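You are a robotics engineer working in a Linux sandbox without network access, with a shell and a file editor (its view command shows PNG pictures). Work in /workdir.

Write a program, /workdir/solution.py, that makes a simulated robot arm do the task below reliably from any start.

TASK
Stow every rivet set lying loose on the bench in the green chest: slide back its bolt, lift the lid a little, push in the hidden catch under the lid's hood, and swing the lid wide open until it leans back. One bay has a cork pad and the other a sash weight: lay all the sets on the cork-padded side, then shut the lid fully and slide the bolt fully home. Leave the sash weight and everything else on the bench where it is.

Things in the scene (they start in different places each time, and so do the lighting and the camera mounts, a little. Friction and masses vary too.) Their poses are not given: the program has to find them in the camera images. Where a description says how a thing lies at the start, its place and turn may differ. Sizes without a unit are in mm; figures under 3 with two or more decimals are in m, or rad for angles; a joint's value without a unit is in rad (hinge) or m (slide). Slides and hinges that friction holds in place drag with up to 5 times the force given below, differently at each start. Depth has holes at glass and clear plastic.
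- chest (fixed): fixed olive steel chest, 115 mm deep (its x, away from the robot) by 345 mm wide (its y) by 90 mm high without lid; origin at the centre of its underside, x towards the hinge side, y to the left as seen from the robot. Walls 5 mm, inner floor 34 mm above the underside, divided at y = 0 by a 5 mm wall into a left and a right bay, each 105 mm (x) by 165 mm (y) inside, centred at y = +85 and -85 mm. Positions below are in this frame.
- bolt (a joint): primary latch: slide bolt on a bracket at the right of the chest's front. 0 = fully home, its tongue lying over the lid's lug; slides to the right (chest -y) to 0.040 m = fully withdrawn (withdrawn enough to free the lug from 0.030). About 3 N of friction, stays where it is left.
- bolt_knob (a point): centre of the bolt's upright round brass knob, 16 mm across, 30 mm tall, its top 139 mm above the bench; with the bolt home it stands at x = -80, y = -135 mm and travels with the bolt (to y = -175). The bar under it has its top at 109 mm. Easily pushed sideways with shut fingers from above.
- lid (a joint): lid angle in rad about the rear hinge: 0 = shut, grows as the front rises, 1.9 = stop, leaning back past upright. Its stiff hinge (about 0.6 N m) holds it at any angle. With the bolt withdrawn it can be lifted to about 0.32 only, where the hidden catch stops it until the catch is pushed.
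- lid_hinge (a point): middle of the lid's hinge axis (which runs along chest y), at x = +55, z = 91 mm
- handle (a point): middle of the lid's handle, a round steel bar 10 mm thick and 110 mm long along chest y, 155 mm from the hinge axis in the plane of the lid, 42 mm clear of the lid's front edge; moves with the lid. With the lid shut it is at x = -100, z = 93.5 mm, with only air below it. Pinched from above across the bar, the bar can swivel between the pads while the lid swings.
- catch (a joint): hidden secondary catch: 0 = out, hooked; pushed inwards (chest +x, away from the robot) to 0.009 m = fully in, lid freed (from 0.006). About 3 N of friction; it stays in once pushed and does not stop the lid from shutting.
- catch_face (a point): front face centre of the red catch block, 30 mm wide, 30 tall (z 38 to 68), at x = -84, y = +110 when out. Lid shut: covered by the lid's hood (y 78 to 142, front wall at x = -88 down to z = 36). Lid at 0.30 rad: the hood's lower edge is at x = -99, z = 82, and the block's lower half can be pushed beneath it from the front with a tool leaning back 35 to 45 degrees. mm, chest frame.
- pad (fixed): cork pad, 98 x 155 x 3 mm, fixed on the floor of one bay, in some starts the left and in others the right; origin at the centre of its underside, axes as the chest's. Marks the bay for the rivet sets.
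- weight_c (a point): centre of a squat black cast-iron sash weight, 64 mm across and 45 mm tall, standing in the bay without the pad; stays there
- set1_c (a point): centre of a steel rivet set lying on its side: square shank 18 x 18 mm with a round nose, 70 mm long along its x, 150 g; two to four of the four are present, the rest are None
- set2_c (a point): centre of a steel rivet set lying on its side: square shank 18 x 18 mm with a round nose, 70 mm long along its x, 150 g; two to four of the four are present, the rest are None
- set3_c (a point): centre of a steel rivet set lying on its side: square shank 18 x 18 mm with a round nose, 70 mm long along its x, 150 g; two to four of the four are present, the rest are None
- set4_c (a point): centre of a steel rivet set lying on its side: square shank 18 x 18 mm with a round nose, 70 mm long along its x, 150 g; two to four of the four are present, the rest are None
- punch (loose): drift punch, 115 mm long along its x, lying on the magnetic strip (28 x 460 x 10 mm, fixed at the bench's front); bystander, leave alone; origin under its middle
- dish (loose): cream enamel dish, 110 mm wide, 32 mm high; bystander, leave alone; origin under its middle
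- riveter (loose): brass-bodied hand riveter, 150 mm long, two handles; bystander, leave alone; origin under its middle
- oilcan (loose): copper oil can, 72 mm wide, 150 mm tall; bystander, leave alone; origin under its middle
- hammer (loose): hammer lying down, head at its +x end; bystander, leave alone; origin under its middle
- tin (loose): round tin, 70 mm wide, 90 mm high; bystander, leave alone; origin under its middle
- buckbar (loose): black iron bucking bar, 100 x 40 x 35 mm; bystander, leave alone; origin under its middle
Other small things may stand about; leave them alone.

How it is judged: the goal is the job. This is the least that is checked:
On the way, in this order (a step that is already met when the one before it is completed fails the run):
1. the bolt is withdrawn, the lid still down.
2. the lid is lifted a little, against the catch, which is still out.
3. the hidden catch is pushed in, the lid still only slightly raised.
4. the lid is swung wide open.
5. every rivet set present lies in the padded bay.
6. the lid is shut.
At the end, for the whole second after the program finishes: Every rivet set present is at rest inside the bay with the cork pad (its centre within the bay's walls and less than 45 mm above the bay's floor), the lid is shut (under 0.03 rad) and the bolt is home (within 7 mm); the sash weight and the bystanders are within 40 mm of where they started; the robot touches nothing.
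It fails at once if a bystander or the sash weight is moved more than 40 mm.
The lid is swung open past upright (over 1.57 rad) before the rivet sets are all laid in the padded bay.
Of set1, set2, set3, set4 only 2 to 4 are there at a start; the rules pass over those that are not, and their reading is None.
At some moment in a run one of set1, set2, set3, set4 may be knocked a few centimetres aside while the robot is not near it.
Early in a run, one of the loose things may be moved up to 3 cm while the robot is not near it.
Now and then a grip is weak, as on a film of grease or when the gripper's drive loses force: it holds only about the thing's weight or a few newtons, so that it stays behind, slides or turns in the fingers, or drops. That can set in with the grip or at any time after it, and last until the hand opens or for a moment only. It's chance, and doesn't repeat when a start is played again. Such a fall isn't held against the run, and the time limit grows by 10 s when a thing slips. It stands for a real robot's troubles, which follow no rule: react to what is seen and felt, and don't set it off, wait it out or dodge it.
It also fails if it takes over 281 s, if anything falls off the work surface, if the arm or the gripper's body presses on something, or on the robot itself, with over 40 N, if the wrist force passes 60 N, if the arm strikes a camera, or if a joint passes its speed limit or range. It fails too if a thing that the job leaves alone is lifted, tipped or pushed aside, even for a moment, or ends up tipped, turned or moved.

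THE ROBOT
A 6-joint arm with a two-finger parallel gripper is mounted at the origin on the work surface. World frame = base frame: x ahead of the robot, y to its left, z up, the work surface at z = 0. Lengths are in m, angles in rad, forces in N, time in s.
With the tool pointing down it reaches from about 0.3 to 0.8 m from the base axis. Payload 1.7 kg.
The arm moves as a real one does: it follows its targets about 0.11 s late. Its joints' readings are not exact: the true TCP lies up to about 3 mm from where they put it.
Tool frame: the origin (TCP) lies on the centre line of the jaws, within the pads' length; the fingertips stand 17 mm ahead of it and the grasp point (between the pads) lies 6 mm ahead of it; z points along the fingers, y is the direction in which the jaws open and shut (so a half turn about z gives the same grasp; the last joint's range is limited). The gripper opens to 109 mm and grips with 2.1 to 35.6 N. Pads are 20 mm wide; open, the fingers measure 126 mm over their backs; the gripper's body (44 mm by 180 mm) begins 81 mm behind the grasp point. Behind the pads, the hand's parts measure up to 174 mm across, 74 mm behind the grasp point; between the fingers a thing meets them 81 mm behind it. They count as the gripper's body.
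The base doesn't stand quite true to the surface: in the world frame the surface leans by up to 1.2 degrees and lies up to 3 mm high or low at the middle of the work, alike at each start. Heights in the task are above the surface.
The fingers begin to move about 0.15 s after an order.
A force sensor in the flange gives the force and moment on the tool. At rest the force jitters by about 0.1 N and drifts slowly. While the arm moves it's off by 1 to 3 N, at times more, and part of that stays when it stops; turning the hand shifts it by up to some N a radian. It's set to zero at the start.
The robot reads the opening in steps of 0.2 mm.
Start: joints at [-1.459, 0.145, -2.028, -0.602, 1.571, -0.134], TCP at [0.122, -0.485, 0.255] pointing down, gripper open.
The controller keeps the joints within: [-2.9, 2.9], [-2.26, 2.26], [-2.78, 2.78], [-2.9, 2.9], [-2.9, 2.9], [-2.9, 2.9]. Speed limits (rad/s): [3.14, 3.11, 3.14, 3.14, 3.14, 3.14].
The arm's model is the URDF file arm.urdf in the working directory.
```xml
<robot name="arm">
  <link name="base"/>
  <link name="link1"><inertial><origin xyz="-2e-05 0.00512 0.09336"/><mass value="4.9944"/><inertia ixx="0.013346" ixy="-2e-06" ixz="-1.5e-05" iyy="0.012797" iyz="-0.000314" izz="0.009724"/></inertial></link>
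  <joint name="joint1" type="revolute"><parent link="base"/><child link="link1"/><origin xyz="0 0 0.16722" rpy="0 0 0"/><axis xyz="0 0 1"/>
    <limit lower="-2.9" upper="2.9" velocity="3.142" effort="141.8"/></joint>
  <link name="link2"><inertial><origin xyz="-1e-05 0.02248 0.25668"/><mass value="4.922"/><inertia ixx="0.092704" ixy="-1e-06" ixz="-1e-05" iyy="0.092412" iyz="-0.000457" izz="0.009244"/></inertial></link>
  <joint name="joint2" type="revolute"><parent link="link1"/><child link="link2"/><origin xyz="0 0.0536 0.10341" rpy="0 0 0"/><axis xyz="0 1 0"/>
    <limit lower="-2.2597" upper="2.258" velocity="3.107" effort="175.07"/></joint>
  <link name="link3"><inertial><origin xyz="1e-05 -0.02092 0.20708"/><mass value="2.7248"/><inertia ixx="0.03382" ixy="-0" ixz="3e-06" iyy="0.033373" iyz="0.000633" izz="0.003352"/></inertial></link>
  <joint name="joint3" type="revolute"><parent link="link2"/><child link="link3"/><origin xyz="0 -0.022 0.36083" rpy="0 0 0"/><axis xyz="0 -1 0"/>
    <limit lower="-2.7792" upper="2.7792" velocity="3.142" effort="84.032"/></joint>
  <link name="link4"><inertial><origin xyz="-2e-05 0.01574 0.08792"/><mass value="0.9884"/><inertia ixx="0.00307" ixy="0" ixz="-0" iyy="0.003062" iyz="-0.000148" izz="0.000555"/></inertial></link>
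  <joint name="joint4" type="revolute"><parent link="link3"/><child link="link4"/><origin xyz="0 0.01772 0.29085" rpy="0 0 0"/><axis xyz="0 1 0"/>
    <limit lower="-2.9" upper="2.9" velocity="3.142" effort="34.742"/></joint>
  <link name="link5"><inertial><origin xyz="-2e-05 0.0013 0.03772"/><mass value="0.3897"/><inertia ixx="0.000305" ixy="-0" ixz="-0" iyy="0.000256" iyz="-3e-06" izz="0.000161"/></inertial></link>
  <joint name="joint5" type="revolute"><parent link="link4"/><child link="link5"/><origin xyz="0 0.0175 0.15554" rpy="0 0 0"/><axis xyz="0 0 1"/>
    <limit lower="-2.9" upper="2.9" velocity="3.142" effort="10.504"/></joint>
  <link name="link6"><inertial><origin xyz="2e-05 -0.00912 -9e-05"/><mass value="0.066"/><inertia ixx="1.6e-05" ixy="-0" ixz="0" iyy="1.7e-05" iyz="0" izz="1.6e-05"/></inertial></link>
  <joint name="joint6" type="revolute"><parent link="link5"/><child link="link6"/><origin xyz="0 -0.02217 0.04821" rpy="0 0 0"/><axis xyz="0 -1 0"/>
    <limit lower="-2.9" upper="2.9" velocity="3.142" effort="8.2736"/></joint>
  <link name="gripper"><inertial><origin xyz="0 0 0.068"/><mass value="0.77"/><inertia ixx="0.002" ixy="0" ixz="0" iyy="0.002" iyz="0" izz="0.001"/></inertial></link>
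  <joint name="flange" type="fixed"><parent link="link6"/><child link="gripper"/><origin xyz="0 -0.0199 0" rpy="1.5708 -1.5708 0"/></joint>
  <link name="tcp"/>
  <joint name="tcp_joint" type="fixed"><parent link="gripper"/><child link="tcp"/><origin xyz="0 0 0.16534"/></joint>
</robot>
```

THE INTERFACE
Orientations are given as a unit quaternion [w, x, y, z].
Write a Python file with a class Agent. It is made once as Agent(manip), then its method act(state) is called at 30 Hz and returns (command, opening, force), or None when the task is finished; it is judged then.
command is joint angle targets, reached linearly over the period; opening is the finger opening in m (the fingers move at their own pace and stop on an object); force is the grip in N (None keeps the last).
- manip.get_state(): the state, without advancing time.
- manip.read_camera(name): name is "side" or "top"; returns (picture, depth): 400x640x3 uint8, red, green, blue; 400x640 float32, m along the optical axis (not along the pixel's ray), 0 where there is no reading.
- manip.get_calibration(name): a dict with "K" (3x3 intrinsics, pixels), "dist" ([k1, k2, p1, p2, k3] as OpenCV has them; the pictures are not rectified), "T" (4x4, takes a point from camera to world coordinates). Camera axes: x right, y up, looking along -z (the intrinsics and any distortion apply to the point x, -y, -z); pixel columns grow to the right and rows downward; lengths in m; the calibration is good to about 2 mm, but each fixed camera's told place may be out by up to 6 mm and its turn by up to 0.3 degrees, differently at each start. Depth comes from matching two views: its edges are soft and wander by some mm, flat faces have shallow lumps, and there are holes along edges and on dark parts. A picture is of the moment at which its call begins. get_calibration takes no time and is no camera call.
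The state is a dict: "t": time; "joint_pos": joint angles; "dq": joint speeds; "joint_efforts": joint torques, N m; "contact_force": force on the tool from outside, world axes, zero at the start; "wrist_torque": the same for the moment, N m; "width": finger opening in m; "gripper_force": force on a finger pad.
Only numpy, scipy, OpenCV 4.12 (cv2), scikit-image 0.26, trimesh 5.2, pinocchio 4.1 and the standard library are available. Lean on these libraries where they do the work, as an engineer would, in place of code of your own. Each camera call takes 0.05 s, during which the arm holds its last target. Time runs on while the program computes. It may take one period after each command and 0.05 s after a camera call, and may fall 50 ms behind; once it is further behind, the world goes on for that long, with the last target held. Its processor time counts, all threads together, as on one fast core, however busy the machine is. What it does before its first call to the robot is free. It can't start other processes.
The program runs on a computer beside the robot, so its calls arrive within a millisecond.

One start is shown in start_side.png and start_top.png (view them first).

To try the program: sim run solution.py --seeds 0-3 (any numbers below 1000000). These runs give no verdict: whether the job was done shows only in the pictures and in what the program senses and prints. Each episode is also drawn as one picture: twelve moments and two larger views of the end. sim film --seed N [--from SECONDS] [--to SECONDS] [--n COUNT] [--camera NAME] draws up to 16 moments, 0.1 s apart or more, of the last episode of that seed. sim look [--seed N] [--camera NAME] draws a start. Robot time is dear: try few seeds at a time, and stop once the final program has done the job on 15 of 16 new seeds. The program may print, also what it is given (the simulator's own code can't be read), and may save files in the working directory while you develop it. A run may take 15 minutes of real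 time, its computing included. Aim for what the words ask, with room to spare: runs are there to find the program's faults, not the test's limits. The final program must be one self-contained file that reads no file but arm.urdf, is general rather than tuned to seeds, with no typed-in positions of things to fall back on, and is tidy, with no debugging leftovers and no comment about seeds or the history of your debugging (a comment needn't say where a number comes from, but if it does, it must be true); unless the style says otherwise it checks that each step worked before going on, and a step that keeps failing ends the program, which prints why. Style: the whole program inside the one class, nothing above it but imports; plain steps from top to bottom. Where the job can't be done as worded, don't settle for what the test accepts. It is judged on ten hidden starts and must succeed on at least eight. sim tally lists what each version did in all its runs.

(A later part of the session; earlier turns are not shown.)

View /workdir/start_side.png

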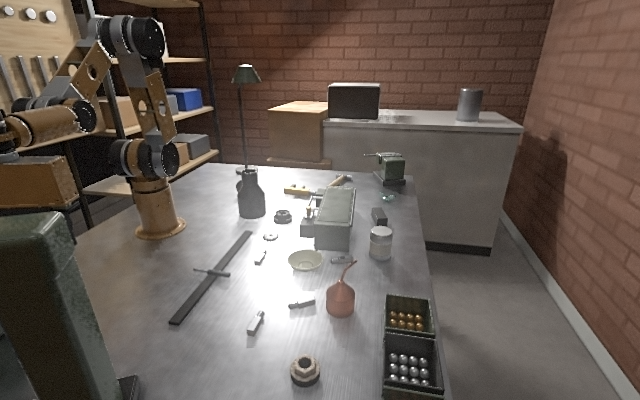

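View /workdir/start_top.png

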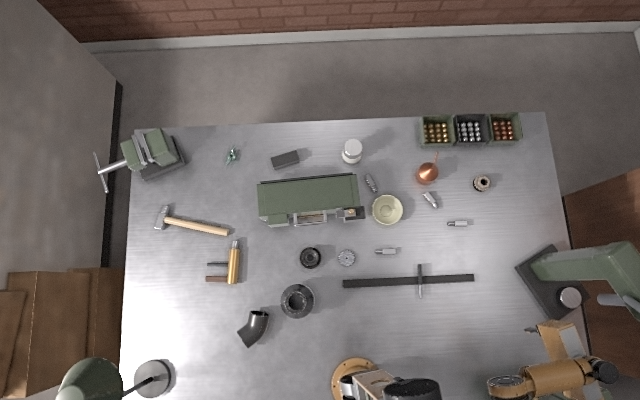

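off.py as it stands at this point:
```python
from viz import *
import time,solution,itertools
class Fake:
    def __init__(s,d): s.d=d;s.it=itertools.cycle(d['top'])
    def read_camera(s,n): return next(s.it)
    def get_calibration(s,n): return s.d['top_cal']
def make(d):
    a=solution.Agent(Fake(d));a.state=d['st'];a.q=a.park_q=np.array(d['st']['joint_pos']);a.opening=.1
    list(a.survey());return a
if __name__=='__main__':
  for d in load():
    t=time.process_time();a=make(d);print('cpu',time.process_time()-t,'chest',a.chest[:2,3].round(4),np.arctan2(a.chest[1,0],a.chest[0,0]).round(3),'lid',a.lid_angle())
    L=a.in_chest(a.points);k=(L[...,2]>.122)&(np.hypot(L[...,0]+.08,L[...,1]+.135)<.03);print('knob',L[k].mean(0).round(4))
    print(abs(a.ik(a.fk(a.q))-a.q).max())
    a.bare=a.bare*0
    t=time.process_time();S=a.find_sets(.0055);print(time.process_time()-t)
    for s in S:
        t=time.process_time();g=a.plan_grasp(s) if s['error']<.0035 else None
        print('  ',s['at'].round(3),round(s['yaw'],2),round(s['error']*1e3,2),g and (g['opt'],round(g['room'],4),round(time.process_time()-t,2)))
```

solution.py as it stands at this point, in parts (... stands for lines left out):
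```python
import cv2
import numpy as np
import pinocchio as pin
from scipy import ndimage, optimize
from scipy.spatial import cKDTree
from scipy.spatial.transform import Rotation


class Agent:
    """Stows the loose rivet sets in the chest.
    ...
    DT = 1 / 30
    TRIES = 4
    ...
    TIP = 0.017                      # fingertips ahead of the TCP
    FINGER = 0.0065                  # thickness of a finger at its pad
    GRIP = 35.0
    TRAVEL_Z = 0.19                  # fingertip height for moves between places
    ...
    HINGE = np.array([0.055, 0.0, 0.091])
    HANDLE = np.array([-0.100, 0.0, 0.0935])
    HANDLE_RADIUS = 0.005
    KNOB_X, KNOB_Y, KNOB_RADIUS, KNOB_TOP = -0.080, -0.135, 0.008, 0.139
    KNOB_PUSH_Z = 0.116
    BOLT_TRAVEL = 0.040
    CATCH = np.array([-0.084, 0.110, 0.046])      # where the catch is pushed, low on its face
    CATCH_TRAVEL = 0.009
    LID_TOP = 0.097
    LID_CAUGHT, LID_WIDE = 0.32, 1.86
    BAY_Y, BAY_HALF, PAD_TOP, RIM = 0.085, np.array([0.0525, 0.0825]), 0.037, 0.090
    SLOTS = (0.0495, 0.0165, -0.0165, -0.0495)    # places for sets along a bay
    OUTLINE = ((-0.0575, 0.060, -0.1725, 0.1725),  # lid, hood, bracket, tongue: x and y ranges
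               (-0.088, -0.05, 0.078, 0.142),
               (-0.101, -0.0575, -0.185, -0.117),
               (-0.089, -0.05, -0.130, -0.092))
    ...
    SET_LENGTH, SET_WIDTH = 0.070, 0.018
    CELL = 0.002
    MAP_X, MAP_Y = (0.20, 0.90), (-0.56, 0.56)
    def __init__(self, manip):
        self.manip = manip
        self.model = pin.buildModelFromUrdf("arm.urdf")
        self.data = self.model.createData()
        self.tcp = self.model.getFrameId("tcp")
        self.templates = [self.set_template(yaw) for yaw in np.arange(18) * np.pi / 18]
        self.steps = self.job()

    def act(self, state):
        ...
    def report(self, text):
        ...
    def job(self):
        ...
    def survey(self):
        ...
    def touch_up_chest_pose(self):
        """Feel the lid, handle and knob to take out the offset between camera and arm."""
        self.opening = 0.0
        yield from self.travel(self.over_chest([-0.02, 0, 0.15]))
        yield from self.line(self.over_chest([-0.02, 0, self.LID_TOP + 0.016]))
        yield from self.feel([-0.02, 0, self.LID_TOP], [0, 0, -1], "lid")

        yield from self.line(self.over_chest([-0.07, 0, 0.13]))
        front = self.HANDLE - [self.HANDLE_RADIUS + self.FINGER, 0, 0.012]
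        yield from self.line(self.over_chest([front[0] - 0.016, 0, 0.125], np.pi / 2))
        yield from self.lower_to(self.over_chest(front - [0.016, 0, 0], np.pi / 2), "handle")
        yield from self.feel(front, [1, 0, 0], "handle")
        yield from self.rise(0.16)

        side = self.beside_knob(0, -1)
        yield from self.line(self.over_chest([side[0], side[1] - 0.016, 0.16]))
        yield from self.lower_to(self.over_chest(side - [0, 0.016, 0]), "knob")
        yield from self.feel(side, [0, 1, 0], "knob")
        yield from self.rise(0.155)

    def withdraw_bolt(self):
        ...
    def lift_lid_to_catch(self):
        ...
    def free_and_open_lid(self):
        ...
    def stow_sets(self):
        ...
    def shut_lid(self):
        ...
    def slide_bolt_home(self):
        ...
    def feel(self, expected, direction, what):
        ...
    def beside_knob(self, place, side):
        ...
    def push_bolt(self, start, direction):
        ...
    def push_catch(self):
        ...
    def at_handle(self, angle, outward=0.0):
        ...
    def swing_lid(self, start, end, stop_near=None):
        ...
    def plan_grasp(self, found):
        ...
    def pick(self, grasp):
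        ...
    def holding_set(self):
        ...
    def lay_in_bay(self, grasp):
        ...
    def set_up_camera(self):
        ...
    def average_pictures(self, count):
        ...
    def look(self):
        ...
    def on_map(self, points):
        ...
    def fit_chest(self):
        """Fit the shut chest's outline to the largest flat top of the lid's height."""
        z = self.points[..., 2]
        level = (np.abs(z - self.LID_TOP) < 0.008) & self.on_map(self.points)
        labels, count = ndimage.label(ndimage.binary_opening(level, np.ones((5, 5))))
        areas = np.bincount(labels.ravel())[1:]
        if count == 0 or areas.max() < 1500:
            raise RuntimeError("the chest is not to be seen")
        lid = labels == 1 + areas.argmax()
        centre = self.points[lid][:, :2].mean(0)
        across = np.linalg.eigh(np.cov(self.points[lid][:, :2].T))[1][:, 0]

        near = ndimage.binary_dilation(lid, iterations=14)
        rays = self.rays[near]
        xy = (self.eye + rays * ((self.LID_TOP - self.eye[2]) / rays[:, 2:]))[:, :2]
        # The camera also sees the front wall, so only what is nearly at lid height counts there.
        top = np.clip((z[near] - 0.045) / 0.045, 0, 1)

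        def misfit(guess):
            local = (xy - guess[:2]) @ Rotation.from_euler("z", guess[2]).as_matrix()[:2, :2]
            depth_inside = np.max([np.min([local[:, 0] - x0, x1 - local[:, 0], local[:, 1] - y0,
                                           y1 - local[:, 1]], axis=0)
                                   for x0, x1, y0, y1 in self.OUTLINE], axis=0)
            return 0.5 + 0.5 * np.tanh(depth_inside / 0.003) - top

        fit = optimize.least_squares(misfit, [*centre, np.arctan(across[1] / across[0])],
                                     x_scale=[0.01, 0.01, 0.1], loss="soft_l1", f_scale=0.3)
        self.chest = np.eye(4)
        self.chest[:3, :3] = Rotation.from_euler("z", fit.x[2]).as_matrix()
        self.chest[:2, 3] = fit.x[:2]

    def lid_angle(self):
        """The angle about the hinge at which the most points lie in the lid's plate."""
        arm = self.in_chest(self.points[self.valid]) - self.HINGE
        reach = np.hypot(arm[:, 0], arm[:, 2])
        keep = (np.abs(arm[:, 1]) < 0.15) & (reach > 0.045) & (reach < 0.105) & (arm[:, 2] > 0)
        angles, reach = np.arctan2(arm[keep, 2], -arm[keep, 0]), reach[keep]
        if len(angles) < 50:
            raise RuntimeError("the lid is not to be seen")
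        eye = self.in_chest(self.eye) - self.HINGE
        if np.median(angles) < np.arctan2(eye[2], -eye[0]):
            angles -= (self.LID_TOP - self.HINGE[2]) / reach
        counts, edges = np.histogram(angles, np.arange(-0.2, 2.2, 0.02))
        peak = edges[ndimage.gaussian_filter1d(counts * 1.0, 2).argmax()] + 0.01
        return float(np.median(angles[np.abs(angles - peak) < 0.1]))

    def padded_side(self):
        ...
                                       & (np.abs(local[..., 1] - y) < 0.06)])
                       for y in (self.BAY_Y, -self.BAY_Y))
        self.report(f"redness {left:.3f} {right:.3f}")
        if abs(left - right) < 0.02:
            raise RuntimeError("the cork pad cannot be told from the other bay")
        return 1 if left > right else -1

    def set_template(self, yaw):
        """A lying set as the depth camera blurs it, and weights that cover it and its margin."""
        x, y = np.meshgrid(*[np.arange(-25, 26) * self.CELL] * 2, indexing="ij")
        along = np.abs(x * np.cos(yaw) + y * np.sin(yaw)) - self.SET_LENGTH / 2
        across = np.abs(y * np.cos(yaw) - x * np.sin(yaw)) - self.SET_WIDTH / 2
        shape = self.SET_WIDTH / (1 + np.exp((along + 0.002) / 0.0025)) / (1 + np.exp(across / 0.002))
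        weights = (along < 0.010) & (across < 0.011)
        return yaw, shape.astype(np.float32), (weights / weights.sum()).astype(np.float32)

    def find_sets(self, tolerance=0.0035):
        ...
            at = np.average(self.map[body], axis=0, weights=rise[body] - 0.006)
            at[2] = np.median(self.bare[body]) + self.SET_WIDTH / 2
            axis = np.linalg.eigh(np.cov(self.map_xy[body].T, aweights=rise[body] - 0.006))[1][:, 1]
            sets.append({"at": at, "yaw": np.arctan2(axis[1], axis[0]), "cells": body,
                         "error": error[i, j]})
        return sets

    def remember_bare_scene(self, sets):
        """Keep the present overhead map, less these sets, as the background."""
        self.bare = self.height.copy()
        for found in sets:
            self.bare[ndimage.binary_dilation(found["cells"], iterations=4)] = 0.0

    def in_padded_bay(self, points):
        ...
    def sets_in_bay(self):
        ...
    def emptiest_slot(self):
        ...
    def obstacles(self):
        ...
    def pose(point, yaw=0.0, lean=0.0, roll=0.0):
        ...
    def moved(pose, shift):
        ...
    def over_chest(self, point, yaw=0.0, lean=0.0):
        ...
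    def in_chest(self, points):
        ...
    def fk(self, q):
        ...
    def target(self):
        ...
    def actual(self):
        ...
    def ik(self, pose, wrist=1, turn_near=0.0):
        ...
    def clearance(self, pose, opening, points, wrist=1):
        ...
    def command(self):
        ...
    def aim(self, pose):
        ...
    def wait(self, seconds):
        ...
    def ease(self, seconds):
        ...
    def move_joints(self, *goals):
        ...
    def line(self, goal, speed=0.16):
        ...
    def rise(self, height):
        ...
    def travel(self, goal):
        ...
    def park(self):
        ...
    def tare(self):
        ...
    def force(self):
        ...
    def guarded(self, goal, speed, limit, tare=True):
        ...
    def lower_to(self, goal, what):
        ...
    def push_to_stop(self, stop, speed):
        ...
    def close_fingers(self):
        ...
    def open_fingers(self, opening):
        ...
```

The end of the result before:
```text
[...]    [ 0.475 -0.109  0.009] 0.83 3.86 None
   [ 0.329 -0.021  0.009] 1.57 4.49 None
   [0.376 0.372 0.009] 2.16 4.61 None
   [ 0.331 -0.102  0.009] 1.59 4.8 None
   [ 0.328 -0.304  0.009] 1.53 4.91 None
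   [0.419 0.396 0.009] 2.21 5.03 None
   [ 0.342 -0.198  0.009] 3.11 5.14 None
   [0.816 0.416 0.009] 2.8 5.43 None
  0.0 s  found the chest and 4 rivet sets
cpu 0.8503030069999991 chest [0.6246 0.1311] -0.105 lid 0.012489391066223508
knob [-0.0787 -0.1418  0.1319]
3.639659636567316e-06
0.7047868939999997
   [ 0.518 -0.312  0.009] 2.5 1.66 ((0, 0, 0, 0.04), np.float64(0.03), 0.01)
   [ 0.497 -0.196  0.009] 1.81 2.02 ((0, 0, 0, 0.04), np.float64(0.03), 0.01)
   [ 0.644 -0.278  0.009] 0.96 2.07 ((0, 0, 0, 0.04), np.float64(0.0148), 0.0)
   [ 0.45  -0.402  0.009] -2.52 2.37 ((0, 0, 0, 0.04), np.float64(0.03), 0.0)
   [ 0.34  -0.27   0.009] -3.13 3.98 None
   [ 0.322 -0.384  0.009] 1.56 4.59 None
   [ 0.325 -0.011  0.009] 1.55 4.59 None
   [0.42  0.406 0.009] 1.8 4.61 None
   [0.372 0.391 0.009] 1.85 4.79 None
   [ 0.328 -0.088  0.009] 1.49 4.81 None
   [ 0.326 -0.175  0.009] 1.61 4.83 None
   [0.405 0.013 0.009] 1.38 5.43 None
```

```bash
cd /workdir; cat > v8.py <<'E'
from off import *
from scipy import ndimage
tiles=[];acc=[]
for d in load():
    a=make(d);a.bare*=0
    for s in a.find_sets(.0041):
        c=np.argwhere(s['cells']).mean(0);u,v=np.meshgrid(np.arange(-30,31),np.arange(-15,16),indexing='ij');y=s['yaw']
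        p=ndimage.map_coordinates(a.height,[c[0]+u*np.cos(y)-v*np.sin(y),c[1]+u*np.sin(y)+v*np.cos(y)],order=1)
        if p[:20,10:21].sum()<p[41:,10:21].sum():p=p[::-1]
        if s['error']<.003:acc.append(p)
        tiles.append(cv2.applyColorMap(np.clip((p+.004)/.034*255,0,255).astype(np.uint8),cv2.COLORMAP_TURBO))
while len(tiles)%10:tiles.append(tiles[0]*0)
cv2.imwrite('pics/s.png',cv2.resize(np.vstack([np.hstack(tiles[i:i+10]) for i in range(0,len(tiles),10)]),None,fx=5,fy=5,interpolation=0))
m=np.mean(acc,0)*1e3;np.set_printoptions(linewidth=200);print(m[:,15].round(1));print(m[25].round(1));print(m.sum()*4)
E
python3 v8.py
```

View /workdir/pics/s.png

```text
  0.0 s  found the chest and 2 rivet sets
  0.0 s  found the chest and 3 rivet sets
  0.0 s  found the chest and 3 rivet sets
  0.0 s  found the chest and 3 rivet sets
  0.0 s  found the chest and 2 rivet sets
  0.0 s  found the chest and 3 rivet sets
  0.0 s  found the chest and 3 rivet sets
  0.0 s  found the chest and 4 rivet sets
[ 0.2  0.2  0.2  0.3  0.3  0.3  0.3  0.5  0.8  1.4  2.5  4.3  6.7  9.5 12.2 14.4 15.9 16.7 17.  17.1 17.2 17.4 17.4 17.4 17.6 17.8 17.9 17.9 17.8 17.7 17.7 17.9 17.9 17.8 17.7 17.6 17.4 17.2 17.
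 17.  16.9 16.7 16.5 16.2 15.5 13.9 11.8  9.1  6.1  3.6  1.6  0.3 -0.3 -0.6 -0.6 -0.6 -0.6 -0.6 -0.7 -0.7 -0.5]
[-0.5 -0.4 -0.3 -0.2 -0.1 -0.1 -0.   0.5  1.9  4.6  8.  11.3 14.2 16.3 17.5 17.8 17.6 16.6 14.6 11.6  7.9  4.5  2.   0.7  0.1  0.   0.1 -0.  -0.1 -0.1 -0.1]
21334.07
```

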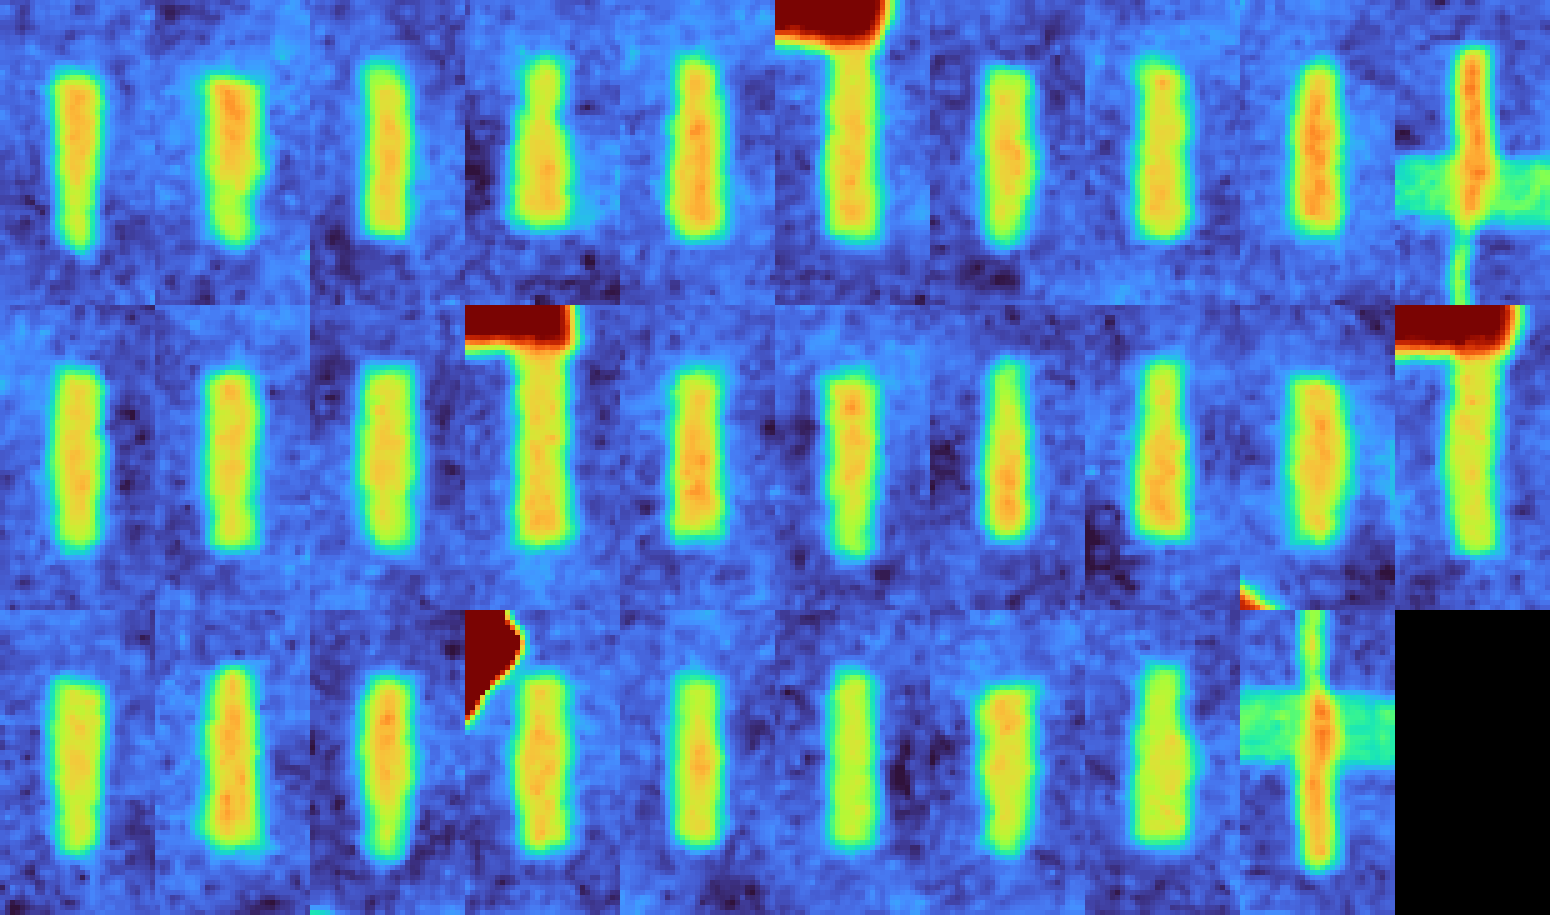

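```bash
cd /workdir; python3 - <<'E'
s=open('solution.py').read()
a=s.index('    def set_template');b=s.index('    def remember_bare_scene')
s=s[:a]+'''    def set_shape(self, xy, place):
        """The heights that the depth camera gives of a lying set, and its close surroundings."""
        x, y = xy[..., 0] - place[0], xy[..., 1] - place[1]
        along = np.abs(x * np.cos(place[2]) + y * np.sin(place[2])) - self.SET_LENGTH / 2
        across = np.abs(y * np.cos(place[2]) - x * np.sin(place[2])) - self.SET_WIDTH / 2
        shape = self.SET_WIDTH * special.expit(-along / 0.0028) * special.expit(-across / 0.0023)
        return shape, (along < 0.012) & (across < 0.011)

    def find_sets(self, tolerance=0.0028):
        """Whatever has a set's shape and stands above the bare scene, best match first."""
        rise = self.height - self.bare
        flat = (np.abs(rise) < 0.005).astype(np.float32)
        lumps = cv2.blur(rise * flat, (25, 25)) / (cv2.blur(flat, (25, 25)) + 0.01)
        steep = ndimage.morphological_gradient(self.bare, 3) > 0.025
        usable = ~(ndimage.binary_dilation(rise > 0.045, iterations=3) | steep)
        rise = (rise - lumps) * usable

        # Coarse search at half resolution for a ridge of the right size.
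        coarse = np.clip(rise[::2, ::2], 0, 0.025)
        grid = np.dstack(np.meshgrid(*[np.arange(-12, 13) * 2 * self.CELL] * 2, indexing="ij"))
        yaws, scores = np.arange(12) * np.pi / 12, []
        for yaw in yaws:
            shape, window = self.set_shape(grid, (0, 0, yaw))
            kernel = (shape - shape[window].mean()) * window
            scores.append(cv2.filter2D(coarse, -1, kernel / np.sum(kernel * shape)))
        score = np.max(scores, axis=0)
        peaks = np.argwhere((score == ndimage.maximum_filter(score, 7)) & (score > 0.55))

        sets = []
        for i, j in peaks:
            patch = np.s_[max(2 * i - 32, 0):2 * i + 33, max(2 * j - 32, 0):2 * j + 33]
            place = [*self.map_xy[2 * i, 2 * j], yaws[np.argmax([s[i, j] for s in scores])]]
            for _ in range(2):
                cells = self.set_shape(self.map_xy[patch], place)[1] & usable[patch]
                xy, seen = self.map_xy[patch][cells], rise[patch][cells]
                if len(seen) < 550:
                    break
                fit = optimize.least_squares(lambda p: self.set_shape(xy, p)[0] - seen, place,
                                             x_scale=[0.01, 0.01, 0.3], max_nfev=8)
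                place = fit.x
            else:
                error = np.sqrt(np.mean(fit.fun ** 2))
                if error < tolerance:
                    sets.append(self.describe_set(place, error))
        sets.sort(key=lambda s: s["error"])
        return [s for k, s in enumerate(sets)
                if all(np.linalg.norm(s["at"] - other["at"]) > 0.015 for other in sets[:k])]

    def describe_set(self, place, error):
        shape, cells = self.set_shape(self.map_xy, place)
        floor = np.median(self.bare[shape > self.SET_WIDTH / 2])
        top = np.array([*place[:2], self.SET_WIDTH])
        top += (self.eye - top) * floor / (self.eye[2] - self.SET_WIDTH)
        return {"at": top - [0, 0, self.SET_WIDTH / 2], "yaw": place[2], "cells": cells,
                "error": error}

'''+s[b:]
s=s.replace("import ndimage, optimize","import ndimage, optimize, special")
s=s.replace("        self.templates = [self.set_template(yaw) for yaw in np.arange(18) * np.pi / 18]\n","")
s=s.replace('''self.bare[ndimage.binary_dilation(found["cells"], iterations=4)] = 0.0''','''self.bare[found["cells"] & (self.height < 0.026)] = 0.0''')
s=s.replace("        centre = self.points[lid][:, :2].mean(0)\n","        self.lid_top = np.median(z[lid])\n        centre = self.points[lid][:, :2].mean(0)\n")
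s=s.replace("angles -= (self.LID_TOP - self.HINGE[2])","angles -= (self.lid_top - self.HINGE[2])").replace("self.feel([-0.02, 0, self.LID_TOP]","self.feel([-0.02, 0, self.lid_top]")
open('solution.py','w').write(s)
E
sed -i 's/find_sets(.0055)/find_sets(.0045)/; s/<.0035/<.0028/' off.py; python3 off.py | grep -v e-06
```

```text
  0.0 s  found the chest and 2 rivet sets
cpu 0.7409227319999999 chest [0.6284 0.0723] 0.109 lid 0.008582718350724078
knob [-0.0775 -0.1357  0.1302]
0.4915581659999997
   [ 0.586 -0.324  0.009] 0.57 2.16 ((0, 0, 0, 0.04), np.float64(0.03), 0.01)
   [ 0.444 -0.125  0.009] 2.39 2.23 ((0, 0, 0, 0.04), np.float64(0.0241), 0.0)
   [ 0.346 -0.174  0.009] 0.06 3.73 None
  0.0 s  found the chest and 3 rivet sets
cpu 0.6819534380000003 chest [0.587  0.1316] 0.019 lid 0.0078068362299636845
knob [-0.078  -0.14    0.1303]
0.4693294720000001
   [ 0.489 -0.381  0.009] 1.06 1.5 ((0, 0, 0, 0.04), np.float64(0.03), 0.01)
   [ 0.394 -0.215  0.009] 1.59 1.84 ((0, 0, 0, 0.04), np.float64(0.0236), 0.0)
   [ 0.508 -0.27   0.009] 0.52 2.28 ((0, 0, 0, 0.04), np.float64(0.03), 0.0)
   [ 0.346 -0.287  0.009] -0.04 4.22 None
  0.0 s  found the chest and 3 rivet sets
cpu 0.6713940419999997 chest [0.5992 0.096 ] -0.124 lid 0.006655972019636969
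knob [-0.0775 -0.1384  0.1313]
0.4811386139999998
   [ 0.552 -0.303  0.009] 0.23 1.54 ((0, 0, 0, 0.04), np.float64(0.03), 0.01)
   [ 0.415 -0.099  0.009] 2.85 1.56 ((0, 0, 0, 0.04), np.float64(0.0243), 0.0)
   [ 0.542 -0.159  0.009] 1.61 1.7 ((0, 0, 0, 0.04), np.float64(0.03), 0.0)
   [ 0.349 -0.192  0.009] -0.0 3.49 None
  0.0 s  found the chest and 3 rivet sets
cpu 0.6746501540000001 chest [0.5886 0.2029] -0.103 lid 0.005786382889063489
knob [-0.078  -0.1366  0.1315]
0.4794142790000002
   [ 0.472 -0.398  0.009] 2.81 1.29 ((0, 0, 0, 0.04), np.float64(0.03), 0.01)
   [ 0.498 -0.209  0.009] 0.13 1.41 ((0, 0, 0, 0.04), np.float64(0.03), 0.0)
   [ 0.637 -0.188  0.009] 1.35 1.44 ((0, 0, 0, 0.04), np.float64(0.0181), 0.0)
   [ 0.346 -0.2    0.009] -0.08 4.5 None
  0.0 s  found the chest and 2 rivet sets
cpu 0.6685288150000002 chest [0.5779 0.1697] -0.056 lid 0.009765607794868729
knob [-0.0796 -0.1384  0.1309]
0.45006682700000056
   [ 0.532 -0.29   0.009] 1.7 1.46 ((0, 0, 0, 0.04), np.float64(0.03), 0.01)
   [ 0.672 -0.091  0.009] 1.84 1.66 ((0, -0.15, 0, 0.04), np.float64(0.0205), 0.01)
   [ 0.345 -0.281  0.009] 0.04 3.6 None
  0.0 s  found the chest and 3 rivet sets
cpu 0.6854762369999996 chest [0.6257 0.0678] -0.03 lid 0.008253963226901244
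knob [-0.0776 -0.1387  0.1297]
0.47842868799999927
   [ 0.648 -0.277  0.009] 0.44 1.82 ((-0.2, -0.3, 0, 0.04), np.float64(0.0095), 0.14)
   [ 0.512 -0.188  0.009] -0.03 1.86 ((0.4, 0, 0, 0.04), np.float64(0.0232), 0.01)
   [ 0.506 -0.262  0.009] 2.83 2.09 ((0, 0, 0, 0.04), np.float64(0.03), 0.0)
   [ 0.347 -0.237  0.009] 0.1 3.64 None
  0.0 s  found the chest and 4 rivet sets
cpu 0.6898447670000003 chest [0.6148 0.0372] -0.064 lid 0.00755389148369974
knob [-0.0781 -0.1396  0.1305]
0.4805006719999998
   [ 0.544 -0.307  0.009] 1.59 1.41 ((0, 0, 0, 0.04), np.float64(0.03), 0.01)
   [ 0.475 -0.108  0.009] 0.83 1.51 ((0.4, 0, -0.008, 0.04), np.float64(0.0131), 0.06)
   [ 0.464 -0.263  0.009] 0.01 1.68 ((0, 0, 0, 0.04), np.float64(0.03), 0.01)
   [ 0.497 -0.19   0.009] 2.55 1.72 ((0.4, -0.15, 0, 0.03), np.float64(0.0132), 0.12)
  0.0 s  found the chest and 4 rivet sets
cpu 0.7207014850000011 chest [0.6246 0.1311] -0.105 lid 0.007171812289717867
knob [-0.0787 -0.1418  0.1319]
0.49163323499999834
   [ 0.497 -0.194  0.009] 1.8 1.74 ((0, 0, 0, 0.04), np.float64(0.03), 0.01)
   [ 0.519 -0.312  0.009] 2.51 1.74 ((0, 0, 0, 0.04), np.float64(0.03), 0.01)
   [ 0.645 -0.275  0.009] 0.96 1.99 ((0, 0, 0, 0.04), np.float64(0.0158), 0.0)
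   [ 0.452 -0.399  0.009] 0.62 1.99 ((0, 0, 0, 0.04), np.float64(0.03), 0.0)
   [ 0.343 -0.269  0.009] 0.01 3.59 None
```

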